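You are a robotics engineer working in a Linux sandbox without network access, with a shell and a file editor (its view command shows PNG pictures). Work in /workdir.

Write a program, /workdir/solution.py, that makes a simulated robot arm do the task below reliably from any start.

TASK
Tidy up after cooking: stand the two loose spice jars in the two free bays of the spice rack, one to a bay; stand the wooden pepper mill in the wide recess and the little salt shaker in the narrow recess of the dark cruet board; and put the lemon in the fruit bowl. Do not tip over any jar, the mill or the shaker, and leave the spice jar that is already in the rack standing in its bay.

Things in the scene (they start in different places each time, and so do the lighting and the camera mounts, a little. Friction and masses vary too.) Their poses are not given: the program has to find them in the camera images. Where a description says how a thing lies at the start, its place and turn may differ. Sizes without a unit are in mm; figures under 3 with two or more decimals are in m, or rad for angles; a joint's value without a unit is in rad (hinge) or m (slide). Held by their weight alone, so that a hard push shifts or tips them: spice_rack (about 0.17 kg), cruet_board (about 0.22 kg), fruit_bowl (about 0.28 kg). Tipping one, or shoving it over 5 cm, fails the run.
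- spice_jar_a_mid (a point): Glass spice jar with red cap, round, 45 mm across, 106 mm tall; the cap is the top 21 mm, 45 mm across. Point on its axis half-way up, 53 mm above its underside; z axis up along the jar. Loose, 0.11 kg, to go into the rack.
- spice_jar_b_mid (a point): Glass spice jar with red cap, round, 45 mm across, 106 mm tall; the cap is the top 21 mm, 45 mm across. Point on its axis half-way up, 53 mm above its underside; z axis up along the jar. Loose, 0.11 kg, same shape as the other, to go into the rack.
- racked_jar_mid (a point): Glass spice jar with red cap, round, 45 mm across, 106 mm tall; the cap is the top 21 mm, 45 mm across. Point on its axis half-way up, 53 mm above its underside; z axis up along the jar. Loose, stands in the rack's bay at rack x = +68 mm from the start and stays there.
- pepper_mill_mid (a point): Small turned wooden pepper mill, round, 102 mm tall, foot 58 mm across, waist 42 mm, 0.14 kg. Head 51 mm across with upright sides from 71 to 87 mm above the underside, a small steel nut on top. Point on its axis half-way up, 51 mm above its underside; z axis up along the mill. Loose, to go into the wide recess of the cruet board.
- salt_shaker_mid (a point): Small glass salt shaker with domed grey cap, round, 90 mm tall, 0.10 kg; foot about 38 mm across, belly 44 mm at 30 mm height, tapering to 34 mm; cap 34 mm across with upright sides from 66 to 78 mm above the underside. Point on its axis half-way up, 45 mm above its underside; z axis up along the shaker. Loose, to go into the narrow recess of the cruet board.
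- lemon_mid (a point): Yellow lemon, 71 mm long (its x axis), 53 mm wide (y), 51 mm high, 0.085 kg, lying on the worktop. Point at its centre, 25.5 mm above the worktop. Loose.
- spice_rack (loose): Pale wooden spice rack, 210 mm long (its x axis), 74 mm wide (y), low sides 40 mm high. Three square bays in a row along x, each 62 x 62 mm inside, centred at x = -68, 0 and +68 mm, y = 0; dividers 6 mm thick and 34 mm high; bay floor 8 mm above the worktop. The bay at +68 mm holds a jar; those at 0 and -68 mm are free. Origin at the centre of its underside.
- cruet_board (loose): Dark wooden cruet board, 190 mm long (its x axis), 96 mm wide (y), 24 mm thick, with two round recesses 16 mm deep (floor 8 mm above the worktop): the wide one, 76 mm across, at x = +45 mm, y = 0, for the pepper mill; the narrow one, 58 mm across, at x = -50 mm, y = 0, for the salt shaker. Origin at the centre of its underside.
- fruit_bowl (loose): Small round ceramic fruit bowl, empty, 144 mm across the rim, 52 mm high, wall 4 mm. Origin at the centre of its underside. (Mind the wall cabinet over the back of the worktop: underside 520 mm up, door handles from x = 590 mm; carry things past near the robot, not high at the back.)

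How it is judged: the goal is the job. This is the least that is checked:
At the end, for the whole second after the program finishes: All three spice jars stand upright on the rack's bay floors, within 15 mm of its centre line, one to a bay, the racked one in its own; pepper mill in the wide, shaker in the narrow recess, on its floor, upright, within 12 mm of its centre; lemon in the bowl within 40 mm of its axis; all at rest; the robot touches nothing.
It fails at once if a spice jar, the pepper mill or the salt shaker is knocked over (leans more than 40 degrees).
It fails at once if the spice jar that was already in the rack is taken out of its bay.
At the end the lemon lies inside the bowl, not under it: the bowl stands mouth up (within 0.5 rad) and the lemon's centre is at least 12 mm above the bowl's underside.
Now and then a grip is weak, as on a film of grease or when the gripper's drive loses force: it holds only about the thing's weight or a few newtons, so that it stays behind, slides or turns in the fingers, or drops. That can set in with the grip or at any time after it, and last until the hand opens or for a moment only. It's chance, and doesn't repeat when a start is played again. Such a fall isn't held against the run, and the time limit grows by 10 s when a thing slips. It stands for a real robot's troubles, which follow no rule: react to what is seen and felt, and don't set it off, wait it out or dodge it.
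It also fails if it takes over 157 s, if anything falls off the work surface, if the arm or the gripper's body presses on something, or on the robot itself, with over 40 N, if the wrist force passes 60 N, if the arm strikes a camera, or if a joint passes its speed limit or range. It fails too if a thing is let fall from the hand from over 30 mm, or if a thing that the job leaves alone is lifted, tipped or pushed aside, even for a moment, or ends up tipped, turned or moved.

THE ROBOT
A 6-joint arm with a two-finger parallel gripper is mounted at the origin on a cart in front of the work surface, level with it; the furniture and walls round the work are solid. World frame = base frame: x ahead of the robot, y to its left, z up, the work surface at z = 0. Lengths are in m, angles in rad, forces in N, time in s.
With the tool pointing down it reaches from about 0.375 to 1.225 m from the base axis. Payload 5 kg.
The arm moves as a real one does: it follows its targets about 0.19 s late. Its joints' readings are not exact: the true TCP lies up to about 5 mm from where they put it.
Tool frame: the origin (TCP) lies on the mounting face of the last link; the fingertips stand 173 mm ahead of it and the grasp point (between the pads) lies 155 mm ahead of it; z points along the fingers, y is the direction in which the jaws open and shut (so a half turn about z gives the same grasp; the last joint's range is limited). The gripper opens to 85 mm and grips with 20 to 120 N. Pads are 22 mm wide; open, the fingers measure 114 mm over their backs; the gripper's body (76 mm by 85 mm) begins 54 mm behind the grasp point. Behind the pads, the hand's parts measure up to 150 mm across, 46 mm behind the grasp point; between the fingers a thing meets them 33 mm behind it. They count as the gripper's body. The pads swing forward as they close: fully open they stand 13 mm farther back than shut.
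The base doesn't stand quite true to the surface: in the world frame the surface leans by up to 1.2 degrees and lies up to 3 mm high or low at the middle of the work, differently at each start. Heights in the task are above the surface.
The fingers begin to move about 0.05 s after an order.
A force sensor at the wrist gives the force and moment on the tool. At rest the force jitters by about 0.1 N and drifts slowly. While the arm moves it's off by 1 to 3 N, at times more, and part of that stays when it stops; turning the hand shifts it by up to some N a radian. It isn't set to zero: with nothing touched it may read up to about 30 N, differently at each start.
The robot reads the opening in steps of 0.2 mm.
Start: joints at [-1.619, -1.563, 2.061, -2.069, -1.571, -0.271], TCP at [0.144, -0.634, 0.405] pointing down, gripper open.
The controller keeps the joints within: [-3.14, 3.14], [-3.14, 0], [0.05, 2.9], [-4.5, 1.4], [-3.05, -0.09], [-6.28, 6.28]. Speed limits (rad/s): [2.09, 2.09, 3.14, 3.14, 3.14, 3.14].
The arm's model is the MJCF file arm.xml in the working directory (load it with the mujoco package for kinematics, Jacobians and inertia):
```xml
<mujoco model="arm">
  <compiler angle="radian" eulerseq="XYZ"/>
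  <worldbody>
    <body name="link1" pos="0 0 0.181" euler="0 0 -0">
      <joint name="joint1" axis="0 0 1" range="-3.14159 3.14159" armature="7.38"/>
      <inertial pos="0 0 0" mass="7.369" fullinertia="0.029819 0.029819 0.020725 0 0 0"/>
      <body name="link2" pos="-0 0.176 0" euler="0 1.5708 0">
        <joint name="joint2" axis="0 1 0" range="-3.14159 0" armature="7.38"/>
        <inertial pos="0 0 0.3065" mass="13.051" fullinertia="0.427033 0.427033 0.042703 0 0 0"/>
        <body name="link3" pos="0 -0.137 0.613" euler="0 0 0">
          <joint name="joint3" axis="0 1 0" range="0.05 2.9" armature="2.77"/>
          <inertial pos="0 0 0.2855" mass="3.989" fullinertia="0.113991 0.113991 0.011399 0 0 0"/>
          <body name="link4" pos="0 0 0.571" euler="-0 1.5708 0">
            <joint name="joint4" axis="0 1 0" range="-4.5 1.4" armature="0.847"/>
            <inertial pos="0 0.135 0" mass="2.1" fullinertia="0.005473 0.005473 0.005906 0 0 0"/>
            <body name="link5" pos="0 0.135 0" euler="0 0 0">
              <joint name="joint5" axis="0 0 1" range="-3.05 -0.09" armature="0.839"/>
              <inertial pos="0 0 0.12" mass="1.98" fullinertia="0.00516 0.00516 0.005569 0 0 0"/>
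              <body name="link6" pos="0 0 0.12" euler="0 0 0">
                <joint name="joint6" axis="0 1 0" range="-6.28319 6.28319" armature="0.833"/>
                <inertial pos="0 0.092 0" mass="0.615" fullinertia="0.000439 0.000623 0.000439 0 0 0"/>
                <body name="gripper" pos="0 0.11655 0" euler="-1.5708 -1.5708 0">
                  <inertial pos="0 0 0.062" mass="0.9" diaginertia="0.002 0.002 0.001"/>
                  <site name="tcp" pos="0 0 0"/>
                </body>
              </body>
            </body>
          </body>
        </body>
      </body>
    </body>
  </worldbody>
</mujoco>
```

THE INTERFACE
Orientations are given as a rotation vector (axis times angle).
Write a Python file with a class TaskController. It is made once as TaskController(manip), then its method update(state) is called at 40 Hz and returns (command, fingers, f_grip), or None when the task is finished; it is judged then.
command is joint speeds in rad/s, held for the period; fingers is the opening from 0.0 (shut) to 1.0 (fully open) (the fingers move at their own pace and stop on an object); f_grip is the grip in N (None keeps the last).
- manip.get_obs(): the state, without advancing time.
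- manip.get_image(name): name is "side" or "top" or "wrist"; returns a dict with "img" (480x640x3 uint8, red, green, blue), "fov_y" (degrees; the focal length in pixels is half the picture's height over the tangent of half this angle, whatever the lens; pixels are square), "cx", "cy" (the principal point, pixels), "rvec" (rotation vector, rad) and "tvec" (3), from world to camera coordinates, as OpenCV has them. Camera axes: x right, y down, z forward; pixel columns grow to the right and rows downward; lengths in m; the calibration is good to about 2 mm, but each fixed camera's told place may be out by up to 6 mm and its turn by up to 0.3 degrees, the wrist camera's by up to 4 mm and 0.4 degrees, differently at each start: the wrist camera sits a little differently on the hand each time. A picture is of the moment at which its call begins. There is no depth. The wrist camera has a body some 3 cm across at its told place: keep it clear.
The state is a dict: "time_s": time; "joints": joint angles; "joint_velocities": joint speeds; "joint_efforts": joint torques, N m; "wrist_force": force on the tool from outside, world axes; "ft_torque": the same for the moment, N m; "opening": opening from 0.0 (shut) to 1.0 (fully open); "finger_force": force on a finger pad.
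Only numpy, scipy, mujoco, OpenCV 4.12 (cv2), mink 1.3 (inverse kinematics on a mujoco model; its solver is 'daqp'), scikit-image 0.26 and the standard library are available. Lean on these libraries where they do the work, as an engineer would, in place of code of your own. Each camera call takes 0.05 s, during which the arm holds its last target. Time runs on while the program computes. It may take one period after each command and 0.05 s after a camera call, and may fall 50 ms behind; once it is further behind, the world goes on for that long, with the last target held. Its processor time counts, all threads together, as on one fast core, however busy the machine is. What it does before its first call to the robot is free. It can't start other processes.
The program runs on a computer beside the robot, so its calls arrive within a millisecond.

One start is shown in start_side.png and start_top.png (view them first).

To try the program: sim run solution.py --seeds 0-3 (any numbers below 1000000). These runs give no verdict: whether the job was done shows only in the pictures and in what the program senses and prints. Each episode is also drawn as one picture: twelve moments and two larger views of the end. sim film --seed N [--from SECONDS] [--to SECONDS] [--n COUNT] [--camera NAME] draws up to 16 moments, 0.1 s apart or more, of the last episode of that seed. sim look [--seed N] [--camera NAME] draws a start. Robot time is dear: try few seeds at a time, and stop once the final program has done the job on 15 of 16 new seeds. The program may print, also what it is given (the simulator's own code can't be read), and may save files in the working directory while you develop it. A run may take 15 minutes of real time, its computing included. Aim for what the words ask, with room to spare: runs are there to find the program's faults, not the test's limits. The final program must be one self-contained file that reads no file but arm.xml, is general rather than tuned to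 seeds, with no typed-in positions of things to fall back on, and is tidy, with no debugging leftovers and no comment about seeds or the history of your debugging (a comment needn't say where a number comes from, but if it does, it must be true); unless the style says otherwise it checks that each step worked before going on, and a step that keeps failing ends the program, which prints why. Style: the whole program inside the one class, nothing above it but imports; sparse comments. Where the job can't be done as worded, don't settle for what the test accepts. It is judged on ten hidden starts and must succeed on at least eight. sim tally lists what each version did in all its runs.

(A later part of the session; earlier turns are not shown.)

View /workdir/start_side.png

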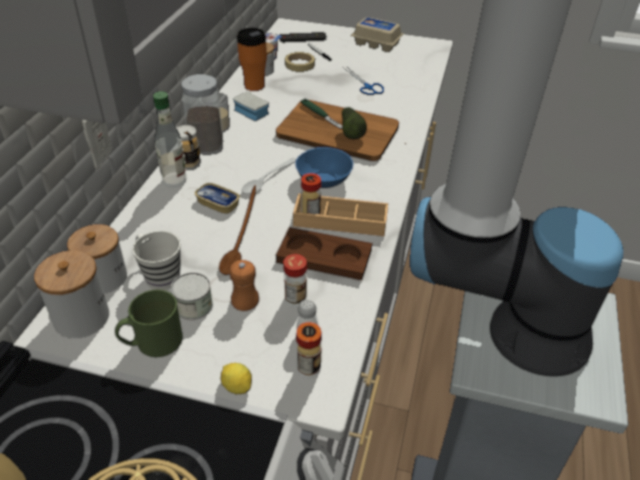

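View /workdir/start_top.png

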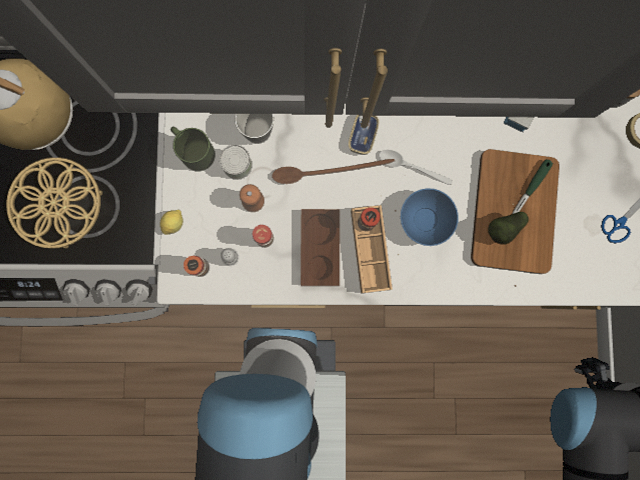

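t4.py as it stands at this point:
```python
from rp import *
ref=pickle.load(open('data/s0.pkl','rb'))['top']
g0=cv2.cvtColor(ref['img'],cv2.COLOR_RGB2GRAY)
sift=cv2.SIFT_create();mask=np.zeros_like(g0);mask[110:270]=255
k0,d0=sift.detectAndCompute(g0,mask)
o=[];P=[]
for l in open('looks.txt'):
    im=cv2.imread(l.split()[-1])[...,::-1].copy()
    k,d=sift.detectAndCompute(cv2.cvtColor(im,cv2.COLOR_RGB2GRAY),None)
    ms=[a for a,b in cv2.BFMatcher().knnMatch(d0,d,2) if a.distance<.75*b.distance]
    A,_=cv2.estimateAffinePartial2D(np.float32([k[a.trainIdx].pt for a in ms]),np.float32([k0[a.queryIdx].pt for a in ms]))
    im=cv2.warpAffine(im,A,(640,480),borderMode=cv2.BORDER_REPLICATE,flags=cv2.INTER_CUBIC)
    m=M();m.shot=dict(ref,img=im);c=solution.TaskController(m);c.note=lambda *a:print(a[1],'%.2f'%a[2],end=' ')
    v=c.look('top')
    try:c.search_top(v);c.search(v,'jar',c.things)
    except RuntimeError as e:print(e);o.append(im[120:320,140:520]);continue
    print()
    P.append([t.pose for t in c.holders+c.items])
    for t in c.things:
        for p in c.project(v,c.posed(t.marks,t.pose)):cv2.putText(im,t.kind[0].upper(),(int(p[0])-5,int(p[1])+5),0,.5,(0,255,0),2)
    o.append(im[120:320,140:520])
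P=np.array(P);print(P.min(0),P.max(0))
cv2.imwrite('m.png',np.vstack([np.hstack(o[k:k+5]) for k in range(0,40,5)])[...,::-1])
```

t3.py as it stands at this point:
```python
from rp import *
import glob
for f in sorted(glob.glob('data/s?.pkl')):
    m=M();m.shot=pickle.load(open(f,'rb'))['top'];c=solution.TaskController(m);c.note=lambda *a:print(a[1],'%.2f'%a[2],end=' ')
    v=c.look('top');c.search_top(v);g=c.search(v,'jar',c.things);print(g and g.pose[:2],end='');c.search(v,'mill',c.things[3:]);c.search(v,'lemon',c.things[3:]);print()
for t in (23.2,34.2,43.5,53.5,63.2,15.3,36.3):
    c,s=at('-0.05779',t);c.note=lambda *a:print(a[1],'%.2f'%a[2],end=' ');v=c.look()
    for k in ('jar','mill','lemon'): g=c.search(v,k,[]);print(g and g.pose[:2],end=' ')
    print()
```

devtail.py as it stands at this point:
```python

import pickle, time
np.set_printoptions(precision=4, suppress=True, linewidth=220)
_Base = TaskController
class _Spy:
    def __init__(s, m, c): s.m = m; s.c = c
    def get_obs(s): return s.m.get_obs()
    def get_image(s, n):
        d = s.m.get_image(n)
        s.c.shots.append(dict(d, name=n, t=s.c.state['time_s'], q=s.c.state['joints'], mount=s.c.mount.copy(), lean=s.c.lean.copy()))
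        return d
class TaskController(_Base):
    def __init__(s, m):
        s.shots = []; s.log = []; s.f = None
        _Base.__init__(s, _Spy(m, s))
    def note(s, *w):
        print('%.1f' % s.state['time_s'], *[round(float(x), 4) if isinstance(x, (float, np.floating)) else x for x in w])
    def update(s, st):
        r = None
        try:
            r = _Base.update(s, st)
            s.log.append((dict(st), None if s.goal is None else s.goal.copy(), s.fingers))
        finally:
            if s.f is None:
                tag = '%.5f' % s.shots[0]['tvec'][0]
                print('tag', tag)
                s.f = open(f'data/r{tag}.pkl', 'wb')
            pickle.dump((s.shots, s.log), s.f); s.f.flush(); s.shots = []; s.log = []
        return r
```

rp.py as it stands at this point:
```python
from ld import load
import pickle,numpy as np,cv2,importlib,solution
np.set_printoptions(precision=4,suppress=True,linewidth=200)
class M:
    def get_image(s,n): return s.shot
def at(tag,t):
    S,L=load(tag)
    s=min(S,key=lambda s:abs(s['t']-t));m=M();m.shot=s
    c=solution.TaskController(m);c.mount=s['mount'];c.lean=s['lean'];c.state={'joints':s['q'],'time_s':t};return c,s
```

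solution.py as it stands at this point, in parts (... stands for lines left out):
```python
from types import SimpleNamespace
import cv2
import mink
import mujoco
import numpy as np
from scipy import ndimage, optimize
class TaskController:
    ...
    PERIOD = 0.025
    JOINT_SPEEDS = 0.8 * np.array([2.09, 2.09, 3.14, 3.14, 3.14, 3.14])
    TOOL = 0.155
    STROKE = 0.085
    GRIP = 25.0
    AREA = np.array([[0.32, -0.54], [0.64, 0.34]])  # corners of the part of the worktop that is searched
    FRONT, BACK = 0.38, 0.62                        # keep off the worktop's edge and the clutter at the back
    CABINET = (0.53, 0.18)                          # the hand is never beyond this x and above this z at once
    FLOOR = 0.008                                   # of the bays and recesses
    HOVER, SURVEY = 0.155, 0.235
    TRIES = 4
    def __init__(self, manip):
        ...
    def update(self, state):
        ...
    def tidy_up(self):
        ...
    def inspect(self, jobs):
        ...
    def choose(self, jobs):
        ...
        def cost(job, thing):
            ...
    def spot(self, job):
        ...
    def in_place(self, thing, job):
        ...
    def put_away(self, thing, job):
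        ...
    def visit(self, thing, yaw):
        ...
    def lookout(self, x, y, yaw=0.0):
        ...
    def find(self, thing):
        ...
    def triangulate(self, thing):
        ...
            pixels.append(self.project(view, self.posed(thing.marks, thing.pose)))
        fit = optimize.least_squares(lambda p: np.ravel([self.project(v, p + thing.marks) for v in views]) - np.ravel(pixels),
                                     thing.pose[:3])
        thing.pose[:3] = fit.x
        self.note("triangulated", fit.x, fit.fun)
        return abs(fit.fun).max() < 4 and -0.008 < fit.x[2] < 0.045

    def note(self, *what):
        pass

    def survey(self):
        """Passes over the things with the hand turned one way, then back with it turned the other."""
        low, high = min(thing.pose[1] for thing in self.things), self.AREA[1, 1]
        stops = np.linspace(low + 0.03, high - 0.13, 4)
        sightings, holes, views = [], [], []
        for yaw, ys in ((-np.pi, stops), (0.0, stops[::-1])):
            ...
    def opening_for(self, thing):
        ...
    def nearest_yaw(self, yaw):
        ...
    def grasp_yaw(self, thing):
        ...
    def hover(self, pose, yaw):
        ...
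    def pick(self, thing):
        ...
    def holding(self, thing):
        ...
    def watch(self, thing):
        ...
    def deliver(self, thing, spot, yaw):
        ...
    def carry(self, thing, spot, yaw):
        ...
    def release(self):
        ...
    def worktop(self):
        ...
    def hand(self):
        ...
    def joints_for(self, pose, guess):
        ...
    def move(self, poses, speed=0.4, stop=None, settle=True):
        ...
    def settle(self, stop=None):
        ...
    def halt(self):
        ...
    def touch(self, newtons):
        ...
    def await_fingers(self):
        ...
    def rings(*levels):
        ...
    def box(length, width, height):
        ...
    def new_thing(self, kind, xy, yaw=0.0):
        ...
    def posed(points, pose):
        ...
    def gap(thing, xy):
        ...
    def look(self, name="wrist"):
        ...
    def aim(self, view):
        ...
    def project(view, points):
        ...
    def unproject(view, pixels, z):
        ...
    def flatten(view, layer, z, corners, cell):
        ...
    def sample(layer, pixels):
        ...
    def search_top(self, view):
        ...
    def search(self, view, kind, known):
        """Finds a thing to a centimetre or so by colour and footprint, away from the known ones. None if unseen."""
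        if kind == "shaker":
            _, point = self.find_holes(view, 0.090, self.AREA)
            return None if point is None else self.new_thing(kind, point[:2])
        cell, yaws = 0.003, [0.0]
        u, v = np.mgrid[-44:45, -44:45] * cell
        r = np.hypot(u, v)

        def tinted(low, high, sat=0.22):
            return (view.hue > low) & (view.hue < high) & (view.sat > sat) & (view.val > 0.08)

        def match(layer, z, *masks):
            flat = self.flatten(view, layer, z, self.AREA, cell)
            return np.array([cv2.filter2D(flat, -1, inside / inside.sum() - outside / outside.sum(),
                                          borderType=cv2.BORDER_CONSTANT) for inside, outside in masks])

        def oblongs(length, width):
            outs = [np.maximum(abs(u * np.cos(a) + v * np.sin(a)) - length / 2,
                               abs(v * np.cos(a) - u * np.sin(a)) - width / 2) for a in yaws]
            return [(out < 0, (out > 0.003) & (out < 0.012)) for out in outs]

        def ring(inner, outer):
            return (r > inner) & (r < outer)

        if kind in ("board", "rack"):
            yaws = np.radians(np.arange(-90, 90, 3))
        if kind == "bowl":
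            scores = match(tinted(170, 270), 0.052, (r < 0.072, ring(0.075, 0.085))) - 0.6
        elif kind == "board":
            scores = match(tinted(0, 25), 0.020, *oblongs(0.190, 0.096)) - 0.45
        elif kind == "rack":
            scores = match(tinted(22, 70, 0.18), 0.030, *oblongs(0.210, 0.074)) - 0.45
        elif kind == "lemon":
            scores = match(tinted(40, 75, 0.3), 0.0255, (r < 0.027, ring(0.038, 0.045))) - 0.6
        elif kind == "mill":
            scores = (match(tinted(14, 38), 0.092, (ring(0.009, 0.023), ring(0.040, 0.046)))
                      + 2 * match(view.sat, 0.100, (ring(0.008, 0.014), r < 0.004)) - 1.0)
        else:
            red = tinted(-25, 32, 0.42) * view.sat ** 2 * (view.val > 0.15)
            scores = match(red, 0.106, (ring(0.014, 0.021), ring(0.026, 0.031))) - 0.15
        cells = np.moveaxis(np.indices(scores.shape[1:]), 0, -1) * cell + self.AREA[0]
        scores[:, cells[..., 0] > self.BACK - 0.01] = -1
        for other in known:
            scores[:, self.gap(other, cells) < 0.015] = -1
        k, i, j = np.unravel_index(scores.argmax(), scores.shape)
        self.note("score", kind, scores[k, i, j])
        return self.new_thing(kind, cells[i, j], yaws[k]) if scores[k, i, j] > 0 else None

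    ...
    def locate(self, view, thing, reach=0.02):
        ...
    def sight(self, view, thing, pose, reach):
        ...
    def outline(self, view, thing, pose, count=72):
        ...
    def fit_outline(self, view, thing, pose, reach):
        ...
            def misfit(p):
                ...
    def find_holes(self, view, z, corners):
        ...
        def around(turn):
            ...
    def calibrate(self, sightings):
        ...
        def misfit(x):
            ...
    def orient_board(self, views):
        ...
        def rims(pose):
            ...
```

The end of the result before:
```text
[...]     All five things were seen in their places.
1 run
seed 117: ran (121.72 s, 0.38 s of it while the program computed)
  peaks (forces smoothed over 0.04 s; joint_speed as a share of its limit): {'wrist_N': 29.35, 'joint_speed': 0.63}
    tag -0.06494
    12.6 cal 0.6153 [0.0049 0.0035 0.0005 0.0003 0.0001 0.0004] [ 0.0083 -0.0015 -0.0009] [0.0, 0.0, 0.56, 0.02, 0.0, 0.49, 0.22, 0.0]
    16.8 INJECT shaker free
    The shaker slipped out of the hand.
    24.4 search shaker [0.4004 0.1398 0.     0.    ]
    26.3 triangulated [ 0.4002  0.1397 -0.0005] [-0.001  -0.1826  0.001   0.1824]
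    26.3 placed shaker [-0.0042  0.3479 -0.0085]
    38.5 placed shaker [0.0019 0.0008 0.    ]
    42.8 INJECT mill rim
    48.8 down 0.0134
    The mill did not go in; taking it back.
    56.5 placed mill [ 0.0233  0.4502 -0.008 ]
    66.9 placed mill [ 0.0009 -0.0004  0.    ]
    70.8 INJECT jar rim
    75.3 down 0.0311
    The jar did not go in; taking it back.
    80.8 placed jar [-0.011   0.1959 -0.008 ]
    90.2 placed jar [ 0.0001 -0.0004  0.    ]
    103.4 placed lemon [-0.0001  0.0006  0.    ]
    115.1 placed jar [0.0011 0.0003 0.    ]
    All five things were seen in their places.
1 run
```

```bash
cd /workdir; grep -e score -e locate a1.txt | head -24; sed -i 's/s.c.shots.append(dict(d,/len(s.c.seen) < 60 and s.c.shots.append(dict(d,/; s/        return d$/        s.c.seen.append(0)\n        return d/; s/s.f = None$/s.f = None; s.seen = []/' devtail.py; python - <<'E'
from rp import *
S,L=load('-0.06437')
c,s=at('-0.06437',0);v=c.look('top')
a=cv2.applyColorMap(np.clip((v.hue+10)/80*255,0,255).astype('u1'),cv2.COLORMAP_TURBO);a[v.sat<.25]=255
b=cv2.applyColorMap((v.sat*255).astype('u1'),cv2.COLORMAP_TURBO)
r=[cv2.resize(i[180:300,140:300],(640,480),interpolation=0) for i in (s['img'][...,::-1],a,b)]
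cv2.imwrite('m.png',np.vstack([np.hstack(r),np.hstack([S[i]['img'][...,::-1] for i in (5,9,10)])]))
E
```

View /workdir/m.png

```text
    0.0 score bowl 0.3756
    0.0 score board 0.5143
    0.0 score rack 0.3983
    0.0 score lemon 0.3657
    0.0 score mill 0.7937
    0.0 score jar 0.4493
    0.0 score jar 0.228
    0.0 score jar 0.1357
    16.1 score jar 0.2447
    17.1 locate jar [-0.0247  0.0154  0.      0.0622]
    18.2 locate jar [-0.0195  0.0191  0.     -0.0478]
    19.5 score jar 0.2857
    20.7 locate jar [-0.0142  0.0122  0.      0.0698]
    21.9 locate jar [-0.0002  0.0005  0.     -0.0274]
    23.7 locate jar [-0.     -0.0007  0.      0.1136]
    35.1 score jar 0.3852
    35.8 locate jar [-0.0011 -0.0011  0.     -0.006 ]
    36.8 locate jar [-0.0004  0.0009  0.     -0.0513]
    37.9 locate jar [-0.0011  0.0002  0.      0.0187]
    49.8 locate rack [0.002  0.0009 0.     0.0014]
    49.8 locate jar [ 0.0017 -0.0001  0.     -0.0105]
    51.5 locate mill [-0.0009 -0.0001  0.     -0.0201]
    56.9 locate mill [-0.     -0.0003  0.     -0.0253]
    66.6 locate board [-0.0001  0.0003  0.      0.0002]
```

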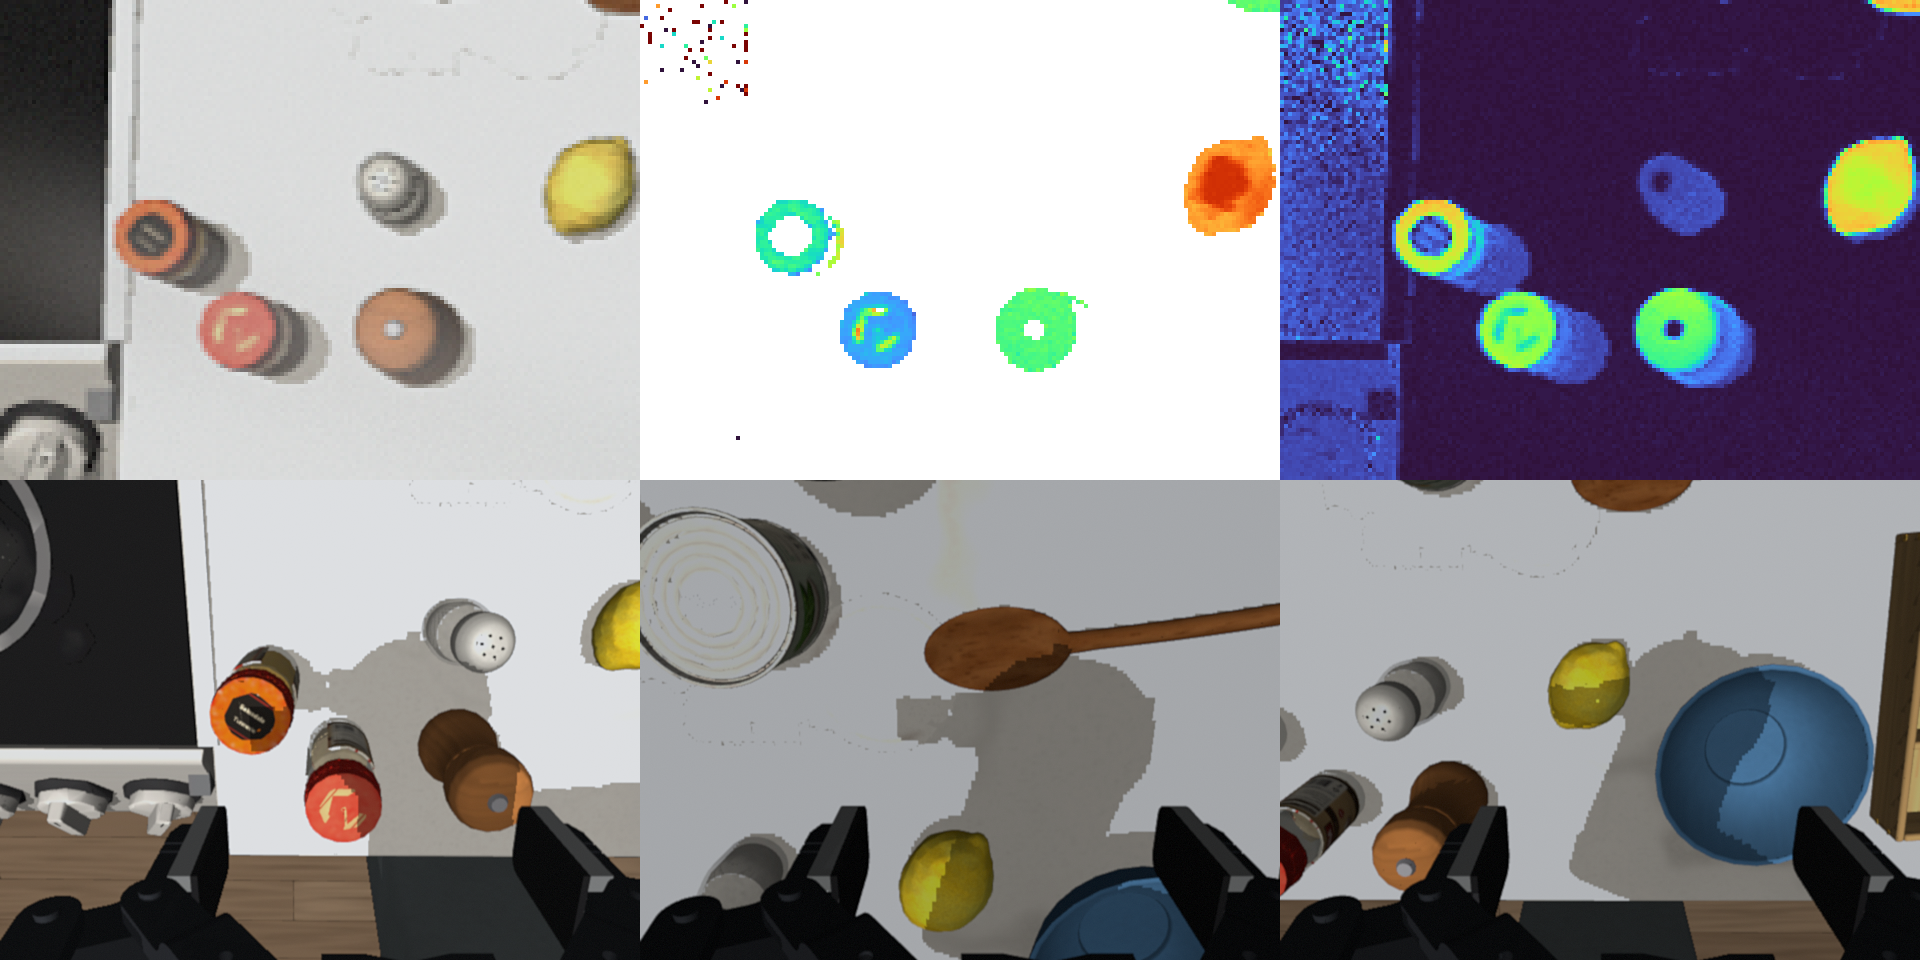

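```bash
cd /workdir; python - <<'E'
s=open('master.py').read()
i=s.index("            red = tinted(");j=s.index("        cells = np.moveaxis")
s=s[:i]+'''            red = tinted(-25, 32, 0.3) * view.sat * (view.val > 0.15)
            sectors = [ring(0.029, 0.035) & (u * np.cos(a) + v * np.sin(a) > 0.7 * r) for a in np.arange(8) * np.pi / 4]
            scores = match(red, 0.106, *[(ring(0.014, 0.021), out) for out in sectors]).min(0, keepdims=True) - 0.2
'''+s[j:]
open('master.py','w').write(s)
E
sed -i 's/importlib,solution/importlib,master as solution/' rp.py; python t4.py | awk '{print $11,$12,$14,$16,$18}' | head -40 | column -c 160; python t3.py; python - <<'E'
from rp import *
for t in (0,16.1,19.5,35.1):
    c,s=at('-0.06437',t);c.note=lambda *a:print(a[1],'%.2f'%a[2],end=' ');v=c.look(s['name']);K=[]
    for i in range(4):
        g=c.search(v,'jar',K);print(g and g.pose[:2],end=' ');K+=[g] if g else []
    print()
E
```

```text
bowl 0.38 board 0.51 rack 0.34 lemon 0.37 mill 0.88 jar 0.50 jar 0.41 jar 0.30 jar -0.16 Nonemill -0.24 lemon -0.40 
bowl 0.38 board 0.50 rack 0.40 lemon 0.38 mill 0.74 jar 0.44 jar 0.39 jar 0.27 jar 0.02 [ 0.608 -0.009]mill -0.25 lemon -0.34 
bowl 0.37 board 0.52 rack 0.40 lemon 0.39 mill 0.92 jar 0.42 jar 0.42 jar 0.31 jar -0.16 Nonemill -0.28 lemon -0.38 
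bowl 0.37 board 0.53 rack 0.39 lemon 0.39 mill 0.84 jar 0.49 jar 0.41 jar 0.28 jar -0.09 Nonemill -0.29 lemon -0.42 
bowl 0.37 board 0.52 rack 0.41 lemon 0.37 mill 0.96 jar 0.50 jar 0.43 jar 0.25 jar 0.09 [ 0.608 -0.015]mill -0.14 lemon 0.02 
bowl 0.36 board 0.51 rack 0.35 lemon 0.37 mill 1.13 jar 0.48 jar 0.41 jar 0.40 jar 0.01 [ 0.608 -0.018]mill -0.17 lemon 0.14 
bowl 0.38 board 0.51 rack 0.36 lemon 0.39 mill 0.85 jar 0.41 jar 0.36 jar 0.34 jar -0.17 Nonemill -0.27 lemon 0.04 
bowl 0.38 board 0.52 rack 0.35 lemon 0.39 mill 1.05 jar 0.50 jar 0.41 jar 0.41 jar -0.17 Nonemill -0.16 lemon -0.25 
jar 0.36 [ 0.512 -0.414] mill 0.14 [ 0.518 -0.417] lemon -0.57 None 
jar 0.33 [ 0.449 -0.474] mill 0.09 [ 0.41  -0.402] lemon -0.49 None 
jar -0.02 None mill 0.52 [ 0.512 -0.264] lemon -0.48 None 
jar -0.01 None mill 0.46 [ 0.518 -0.264] lemon -0.32 None 
jar -0.03 None mill 0.16 [ 0.464 -0.201] lemon 0.40 [ 0.473 -0.105] 
jar 0.48 [0.482 0.039] mill 1.00 [0.566 0.075] lemon 0.40 [0.449 0.114] 
jar 0.26 [0.581 0.078] mill 1.01 [0.566 0.075] lemon 0.40 [0.449 0.114] 
jar 0.44 [ 0.563 -0.228] jar 0.36 [0.464 0.261] jar 0.27 [0.41 0.21] jar 0.23 [0.41 0.12] 
jar 0.08 [0.428 0.195] jar -0.01 None jar -0.01 None jar -0.01 None 
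jar 0.15 [0.419 0.201] jar 0.04 [0.464 0.093] jar -0.00 None jar -0.00 None 
jar 0.51 [0.47  0.261] jar 0.49 [0.56  0.222] jar 0.06 [0.425 0.126] jar -0.00 None 
bash: column: command not found
```

```bash
cd /workdir; sed -i 's/> self.BACK - 0.01\]/> self.BACK - 0.02]/' master.py; python t4.py | awk '{printf "%s %s %s %s | ", $12,$14,$16,$18; if(NR%4==0)print ""}' | head -10
cat > strip.py <<'E'
import re
s=open('master.py').read()
s=s.replace("    def note(self, *what):\n        pass\n\n","")
s=re.sub(r"^ *self\.note\(.*\n","",s,flags=re.M)
open('solution.py','w').write(s)
E
python strip.py; awk 'length>120{print FILENAME": "FNR" "length}' solution.py; sed -n 1,345p solution.py
```

```text
0.42 0.37 0.36 -0.14 | 0.41 0.40 0.33 -0.14 | 0.44 0.39 0.36 -0.16 | 0.49 0.41 0.41 -0.17 | 
0.46 0.43 0.33 -0.17 | 0.44 0.33 0.25 -0.16 | 0.49 0.40 0.31 -0.17 | 0.51 0.36 0.35 -0.16 | 
0.49 0.42 0.39 -0.16 | 0.49 0.43 0.29 -0.15 | 0.35 0.34 0.28 -0.17 | 0.43 0.42 0.37 -0.18 | 
0.39 0.37 0.16 -0.15 | 0.48 0.46 0.40 -0.17 | 0.41 0.34 0.24 -0.14 | 0.46 0.36 0.27 -0.16 | 
0.43 0.39 0.34 -0.16 | 0.42 0.41 0.26 -0.16 | 0.52 0.46 0.32 -0.16 | 0.49 0.41 0.33 -0.17 | 
0.51 0.44 0.35 -0.17 | 0.38 0.35 0.22 -0.18 | 0.39 0.38 0.23 -0.17 | 0.46 0.40 0.33 -0.16 | 
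0.49 0.37 0.35 -0.15 | 0.42 0.37 0.28 -0.16 | 0.50 0.35 0.18 -0.14 | 0.44 0.37 0.24 -0.18 | 
0.46 0.46 0.42 -0.17 | 0.48 0.47 0.39 -0.18 | 0.49 0.43 0.33 -0.17 | 0.49 0.41 0.30 -0.15 | 
0.42 0.38 0.33 -0.17 | 0.35 0.34 0.30 -0.15 | 0.47 0.34 0.11 -0.14 | 0.41 0.35 0.21 -0.15 | 
0.49 0.39 0.38 -0.17 | 0.37 0.36 0.17 -0.16 | 0.35 0.34 0.31 -0.18 | 0.46 0.34 0.26 -0.17 | 
solution.py: 61 123
solution.py: 166 126
solution.py: 612 126
solution.py: 614 129
solution.py: 689 121
from types import SimpleNamespace

import cv2
import mink
import mujoco
import numpy as np
from scipy import optimize


class TaskController:
    """Finds things from above, measures them with the wrist camera, and puts them away one by one.

    Poses are (x, y, z, yaw) in the worktop's frame. The hand's is that of its grasp point, fingers down.
    """

    PERIOD = 0.025
    JOINT_SPEEDS = 0.8 * np.array([2.09, 2.09, 3.14, 3.14, 3.14, 3.14])
    TOOL = 0.155
    STROKE = 0.085
    GRIP = 25.0
    AREA = np.array([[0.32, -0.54], [0.64, 0.34]])  # corners of the part of the worktop that is searched
    FRONT, BACK = 0.38, 0.62                        # keep off the worktop's edge and the clutter at the back
    CABINET = (0.53, 0.18)                          # the hand is never beyond this x and above this z at once
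    FLOOR = 0.008                                   # of the bays and recesses
    HOVER, SURVEY = 0.155, 0.235
    UP = np.array([0, 0, 1.0, 0])
    TRIES = 4

    def __init__(self, manip):
        self.manip = manip
        self.arm = mink.Configuration(mujoco.MjModel.from_xml_path("arm.xml"))
        self.reach = mink.FrameTask("tcp", "site", position_cost=1.0, orientation_cost=0.5)
        self.mount = np.zeros(6)  # correction to the wrist camera's told pose
        self.lean = np.zeros(3)   # the worktop's tilt about x and y, and its height
        self.fingers = 1.0
        self.target = self.goal = self.state = None
        self.steps = self.tidy_up()

    def update(self, state):
        self.state = state
        if self.target is None:
            self.target = np.array(state["joints"])
        try:
            joints = next(self.steps)
        except StopIteration:
            return None
        except RuntimeError as reason:
            print(f"Stopped at {state['time_s']:.1f} s: {reason}")
            return None
        speeds = (joints - self.target) / self.PERIOD
        speeds /= max(1.0, np.max(abs(speeds) / self.JOINT_SPEEDS))
        self.target = self.target + speeds * self.PERIOD
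        return speeds, self.fingers, self.GRIP

    # ---------------------------------------------------------------- the job

    def tidy_up(self):
        self.search_top(self.look("top"))
        self.goal = self.hand()
        yield from self.survey()
        jobs = [SimpleNamespace(kind=kind, holder=holder, offset=offset, tries=0, thing=None) for kind, holder, offset in (
            ("jar", self.rack, 0.0), ("jar", self.rack, -0.068), ("mill", self.board, 0.045),
            ("shaker", self.board, -0.050), ("lemon", self.bowl, 0.0))]
        while any(job.thing is None for job in jobs):
            job, thing = self.choose(jobs)
            job.tries += 1
            if job.tries > self.TRIES:
                raise RuntimeError(f"the {thing.kind} would not go into the {job.holder.kind}")
            yield from self.put_away(thing, job)
            if self.in_place(thing, job):
                job.thing = thing
            if all(job.thing for job in jobs):
                yield from self.inspect(jobs)
        print("All five things were seen in their places.")

    def inspect(self, jobs):
        """Looks at everything once more, and reopens any job that has come undone."""
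        for job in sorted(jobs, key=lambda job: abs(job.holder.pose[1] - self.goal[1])):
            yield from self.visit(job.thing, 0.0)
            if not self.in_place(job.thing, job):
                job.thing = None

    def choose(self, jobs):
        """The farthest holder first, so that little is carried over standing things, unless the grasp is tight."""
        loose = [t for t in self.items if all(job.thing is not t for job in jobs)]
        middle = np.mean([t.pose[:2] for t in loose], 0)

        def cost(job, thing):
            spot = self.spot(job)[:2]
            taken = any(self.gap(other, spot) < thing.radius for other in loose if other is not thing)
            tight = max(0.015 - self.grasp_yaw(thing)[1], 0)
            return (10 * taken - thing.fallen + 100 * tight - abs(job.holder.pose[1] - middle[1])
                    + 0.2 * np.linalg.norm(spot - thing.pose[:2]))

        return min(((job, t) for job in jobs if job.thing is None for t in loose if t.kind == job.kind),
                   key=lambda pair: cost(*pair))

    def spot(self, job):
        return self.posed([job.offset, 0, 0.004 if job.kind == "lemon" else self.FLOOR], job.holder.pose)

    def in_place(self, thing, job):
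        off = thing.pose[:3] - self.spot(job)
        if thing.kind == "lemon":
            return np.linalg.norm(off[:2]) < 0.025
        return np.linalg.norm(off[:2]) < 0.006 and abs(off[2]) < 0.005

    def put_away(self, thing, job):
        """One attempt. Whatever happens, the hand ends up empty and the thing's pose is known."""
        yield from self.visit(thing, self.grasp_yaw(thing)[0])
        origin, spot = thing.pose[:3].copy(), self.spot(job)
        if self.in_place(thing, job) or not (yield from self.pick(thing)):
            return
        yaw = self.goal[3] if thing.kind == "lemon" else self.nearest_yaw(job.holder.pose[3])
        if not (yield from self.deliver(thing, spot, yaw)) and self.holding(thing):
            print(f"The {thing.kind} did not go in; taking it back.")
            yield from self.deliver(thing, origin, yaw)
        dropped = not self.holding(thing)
        yield from self.release()
        view = self.look()
        self.locate(view, job.holder, 0.01)
        if dropped:
            print(f"The {thing.kind} slipped out of the hand.")
            thing.pose[:2] = self.goal[:2]
        if dropped or not self.locate(view, thing, 0.012):
            yield from self.find(thing)

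    def visit(self, thing, yaw):
        yield from self.hover(thing.pose, yaw)
        if not self.locate(self.look(), thing, 0.012):
            yield from self.find(thing)
            yield from self.hover(thing.pose, self.grasp_yaw(thing)[0])

    def lookout(self, x, y, yaw=0.0):
        """Takes a wrist picture from high up."""
        self.fingers = 1.0
        there = np.r_[np.clip(x, self.FRONT, self.CABINET[0] - 0.02), y, self.SURVEY, yaw]
        yield from self.move([np.r_[min(self.goal[0], self.CABINET[0] - 0.02), self.goal[1:]], there])
        return self.look()

    def find(self, thing):
        """Searches outward from where a thing was last known to be, and measures it in three dimensions."""
        (x0, y0), (x1, y1) = self.AREA
        stops = [(x, y) for x in (x0 + 0.10, x1 - 0.13) for y in np.linspace(y0 + 0.12, y1 - 0.12, 4)]
        others = [other for other in self.items + [self.racked] if other is not thing]
        for x, y in [thing.pose[:2].copy()] + sorted(stops, key=lambda stop: np.linalg.norm(stop - thing.pose[:2])):
            view = yield from self.lookout(x, y)
            guess = self.search(view, thing.kind, others)
            if guess and (yield from self.triangulate(guess)):
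                thing.pose, thing.fallen = guess.pose, True
                break
        else:
            raise RuntimeError(f"the {thing.kind} cannot be found: it has toppled or rolled away")
        for holder in self.holders:
            if self.gap(holder, thing.pose[:2]) < 0.1:
                self.locate((yield from self.lookout(*holder.pose[:2])), holder)

    def triangulate(self, thing):
        """Sights a thing from either side to learn its height as well as its place."""
        views, pixels = [], []
        for aside in (-0.05, 0.05):
            view = yield from self.lookout(thing.pose[0] - 0.02, thing.pose[1] + aside)
            if not self.locate(view, thing, 0.025):
                return False
            views.append(view)
            pixels.append(self.project(view, self.posed(thing.marks, thing.pose)))
        fit = optimize.least_squares(lambda p: np.ravel([self.project(v, p + thing.marks) for v in views]) - np.ravel(pixels),
                                     thing.pose[:3])
        thing.pose[:3] = fit.x
        return abs(fit.fun).max() < 4 and -0.008 < fit.x[2] < 0.045

    def survey(self):
        """Passes over the things with the hand turned one way, then back with it turned the other."""
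        low, high = min(thing.pose[1] for thing in self.things), self.AREA[1, 1]
        stops = np.linspace(low + 0.03, high - 0.13, 4)
        sightings, holes, views = [], [], []
        for yaw, ys in ((-np.pi, stops), (0.0, stops[::-1])):
            for y in ys:
                view = yield from self.lookout(self.AREA[:, 0].mean() - 0.01, y, yaw)
                views.append(view)
                for thing in self.things:
                    pose = self.sight(view, thing, thing.pose, 0.02)
                    if pose is not None:
                        sightings.append((thing, view, self.project(view, self.posed(thing.marks, pose))))
                        thing.pose[3] = pose[3]
                holes.append(self.find_holes(view, 0.090, self.AREA))
        for holder in self.holders:
            if not any(thing is holder for thing, _, _ in sightings):
                raise RuntimeError(f"the wrist camera could not make out the {holder.kind}")
        error = self.calibrate(sightings)
        if error > 3:
            raise RuntimeError("the wrist camera's pictures do not agree")
        self.orient_board(views)
        self.goal = self.hand()
        for thing in self.items:
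            if not any(thing is seen for seen, _, _ in sightings):
                yield from self.visit(thing, 0.0)
        shaker = self.search(views[np.argmax([score for score, _ in holes])], "shaker", [])
        if shaker is None:
            shaker = self.new_thing("shaker", self.items[0].pose[:2])
            yield from self.find(shaker)
        self.items.append(shaker)
        self.things.append(shaker)

    # ---------------------------------------------------------------- handling

    def opening_for(self, thing):
        return thing.width + (0.028 if thing.fallen else 0.019)

    def nearest_yaw(self, yaw):
        return (yaw + np.pi / 2) % np.pi - np.pi / 2

    def grasp_yaw(self, thing):
        """The turn of the hand that leaves most room round it, and that room."""
        if thing.kind == "lemon":
            turns = np.radians([0, -8, 8, -16, 16])
            yaws = self.nearest_yaw(thing.pose[3] + turns)
        else:
            yaws = turns = np.radians(np.arange(-90, 91, 10))
        across = np.c_[-np.sin(yaws), np.cos(yaws)][:, None] * np.linspace(-1, 1, 9)[:, None]
        room = np.full(len(yaws), 0.03)
        grasp = thing.pose[2] + thing.grasp
        for above, half, thick in ((-0.024, self.opening_for(thing) / 2 + 0.006, 0.014), (0.028, 0.058, 0.020)):
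            points = thing.pose[:2] + across * half
            for other in self.things:
                if other is not thing and other.pose[2] + other.height > grasp + above:
                    room = np.minimum(room, self.gap(other, points).min(1) - thick)
            if above < 0:
                room = np.minimum(room, np.maximum(self.BACK - points[..., 0].max(1), 0.008))
        best = np.argmax(room - 0.006 * abs(turns))
        return yaws[best], room[best]

    def hover(self, pose, yaw):
        """Brings the open hand over a place, above everything that stands."""
        self.fingers = 1.0
        here = np.r_[self.goal[:2], max(self.goal[2], self.HOVER), self.goal[3]]
        there = np.r_[pose[:2], self.HOVER, yaw]
        between = np.r_[min(there[0], self.CABINET[0]), there[1:]] if here[2] > self.CABINET[1] else there
        yield from self.move([here, between, there])

    def pick(self, thing):
        """Grips the thing and lifts it a little. If it does not come along, lets go and returns False."""
        self.fingers = self.opening_for(thing) / self.STROKE
        yaw, room = self.grasp_yaw(thing)
        if room < -0.008:
            raise RuntimeError(f"no room for the fingers round the {thing.kind}")
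        above = np.r_[thing.pose[:2], self.HOVER, self.goal[3] + self.nearest_yaw(yaw - self.goal[3])]
        grasp = np.r_[thing.pose[:2], thing.pose[2] + thing.grasp, above[3]]
        if np.linalg.norm((above - self.goal) * [1, 1, 1, 0.05]) > 0.003:
            yield from self.move([above])
        if not (yield from self.move([above, grasp], 0.03 if thing.fallen else 0.12, self.touch(8))):
            print(f"The fingers met something on the way down to the {thing.kind}.")
            thing.fallen = True
            yield from self.move([above], 0.1)
            return False
        self.fingers = 0.0
        yield from self.await_fingers()
        if abs(self.state["opening"] * self.STROKE - thing.width) < 0.012:
            thing.seat = thing.slid = 0.0
            self.watch(thing)
            thing.seat, thing.slid = thing.slid, 0.0
            yield from self.move([grasp + 0.012 * self.UP], 0.06)
            self.watch(thing)
            if self.holding(thing) and thing.slid < 0.004 and self.state["finger_force"] > 0.8 * self.GRIP:
                return True
            yield from self.move([grasp], 0.015, self.touch(3))
        print(f"The grip on the {thing.kind} did not hold; trying again.")
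        yield from self.release()
        return False

    def holding(self, thing):
        return self.state["opening"] * self.STROKE > 0.6 * thing.width

    def watch(self, thing):
        """Measures how far the thing has slid down in the fingers, if it can be seen there."""
        hand, view = self.hand(), self.look()
        to_hand = [0, 0, 0, -hand[3]]
        eye = self.posed(-view.shift @ view.turn - hand[:3], to_hand)
        for guess in sorted(np.arange(0, 0.04, 0.009), key=lambda slid: abs(slid - thing.slid)):
            pose = hand - (thing.grasp + guess) * self.UP
            seen = self.sight(view, thing, pose, 0.007)
            if seen is not None:
                ahead, aside, _ = self.posed(seen[:3] - pose[:3], to_hand)
                further = ahead / (eye[0] - ahead) * (eye[2] + thing.grasp + guess - thing.marks[0, 2])
                if abs(further) < 0.009 and abs(aside) < 0.005:
                    thing.slid = guess + further - thing.seat
                    return

    def deliver(self, thing, spot, yaw):
        """Carries the thing to a spot and lowers it by touch. True if it then rests there."""
        if not (yield from self.carry(thing, spot, yaw)):
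            return False
        self.watch(thing)
        landing = np.r_[spot[:2], spot[2] + thing.grasp + thing.slid, self.goal[3]]
        for height, speed, newtons in ((0.007, 0.03, 5.0), (-0.006 - np.clip(thing.slid, 0, 0.006), 0.012, 3.5)):
            touch = self.touch(newtons)
            yield from self.move([landing + height * self.UP], speed, lambda: touch() or not self.holding(thing),
                                 settle=height < 0)
            if not self.holding(thing):
                return False
        self.watch(thing)
        thing.pose[:3], thing.fallen = spot, False
        clear = self.hand()[2] - thing.grasp - thing.slid - spot[2]
        return clear < (0.02 if thing.kind == "lemon" else 0.009)

    def carry(self, thing, spot, yaw):
        """Takes the lowest and shortest of a fan of curves, rising only where something is in the way."""
        start, end = self.goal[:2], spot[:2]
        u = np.linspace(0, 1, 60)[:, None]
        side = (end - start)[::-1] * [1, -1] / max(np.linalg.norm(end - start), 1e-3)
        bends = np.mgrid[-6:7, -6:7].reshape(2, -1, 1, 1) * 0.04
        paths = start + u * (end - start) + 3 * u * (1 - u) * (bends[0] * (1 - u) + bends[1] * u) * side
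        along = np.linalg.norm(np.diff(paths, axis=1, prepend=paths[:, :1]), axis=2).cumsum(1)
        wide = 0.045 if thing.kind == "lemon" else thing.radius
        under = np.full(along.shape, 0.035)
        for other in self.things:
            if other is not thing:
                top, gap = other.pose[2] + other.height, self.gap(other, paths)
                under = np.maximum(under, np.where(gap < wide + 0.012, top + 0.028, 0))
                under = np.maximum(under, np.where(gap < 0.06, top + 0.035 - thing.grasp, 0))
        apart = np.maximum(abs(along[:, :, None] - along[:, None]) - 0.015, 0)
        heights = (under[:, None] - apart).max(2) + thing.grasp + max(thing.slid, 0)
        x = paths[..., 0]
        outside = np.maximum(min(self.FRONT, start[0], end[0]) - x, x - max(self.BACK - 0.04, start[0], end[0]))
        cabinet = np.minimum(x - self.CABINET[0], heights - self.CABINET[1])
        k = np.argmin(along[:, -1] + 4 * heights.max(1) + 4 * heights.mean(1)
                      + 50 * outside.clip(0).max(1) + 50 * cabinet.clip(0).max(1))
        yaws = self.goal[3] + (yaw - self.goal[3]) * u
        return (yield from self.move(np.c_[paths[k], heights[k], yaws], 0.22, lambda: not self.holding(thing)))

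    def release(self):
        self.fingers = min(self.state["opening"] + 0.018 / self.STROKE, 1.0)
        yield from self.await_fingers()
        yield from self.move([np.r_[self.goal[:2], max(self.HOVER, self.goal[2]), self.goal[3]]], 0.2, settle=False)
        self.fingers = 1.0
        yield from self.settle()
        yield from self.await_fingers()

    # ---------------------------------------------------------------- motion

    def worktop(self):
        """Rotation and shift from the worktop's frame to the robot's."""
        turn, middle = cv2.Rodrigues(np.r_[self.lean[:2], 0])[0], np.r_[self.AREA.mean(0), 0]
        return turn, middle - turn @ middle + [0, 0, self.lean[2]]

    def hand(self):
```

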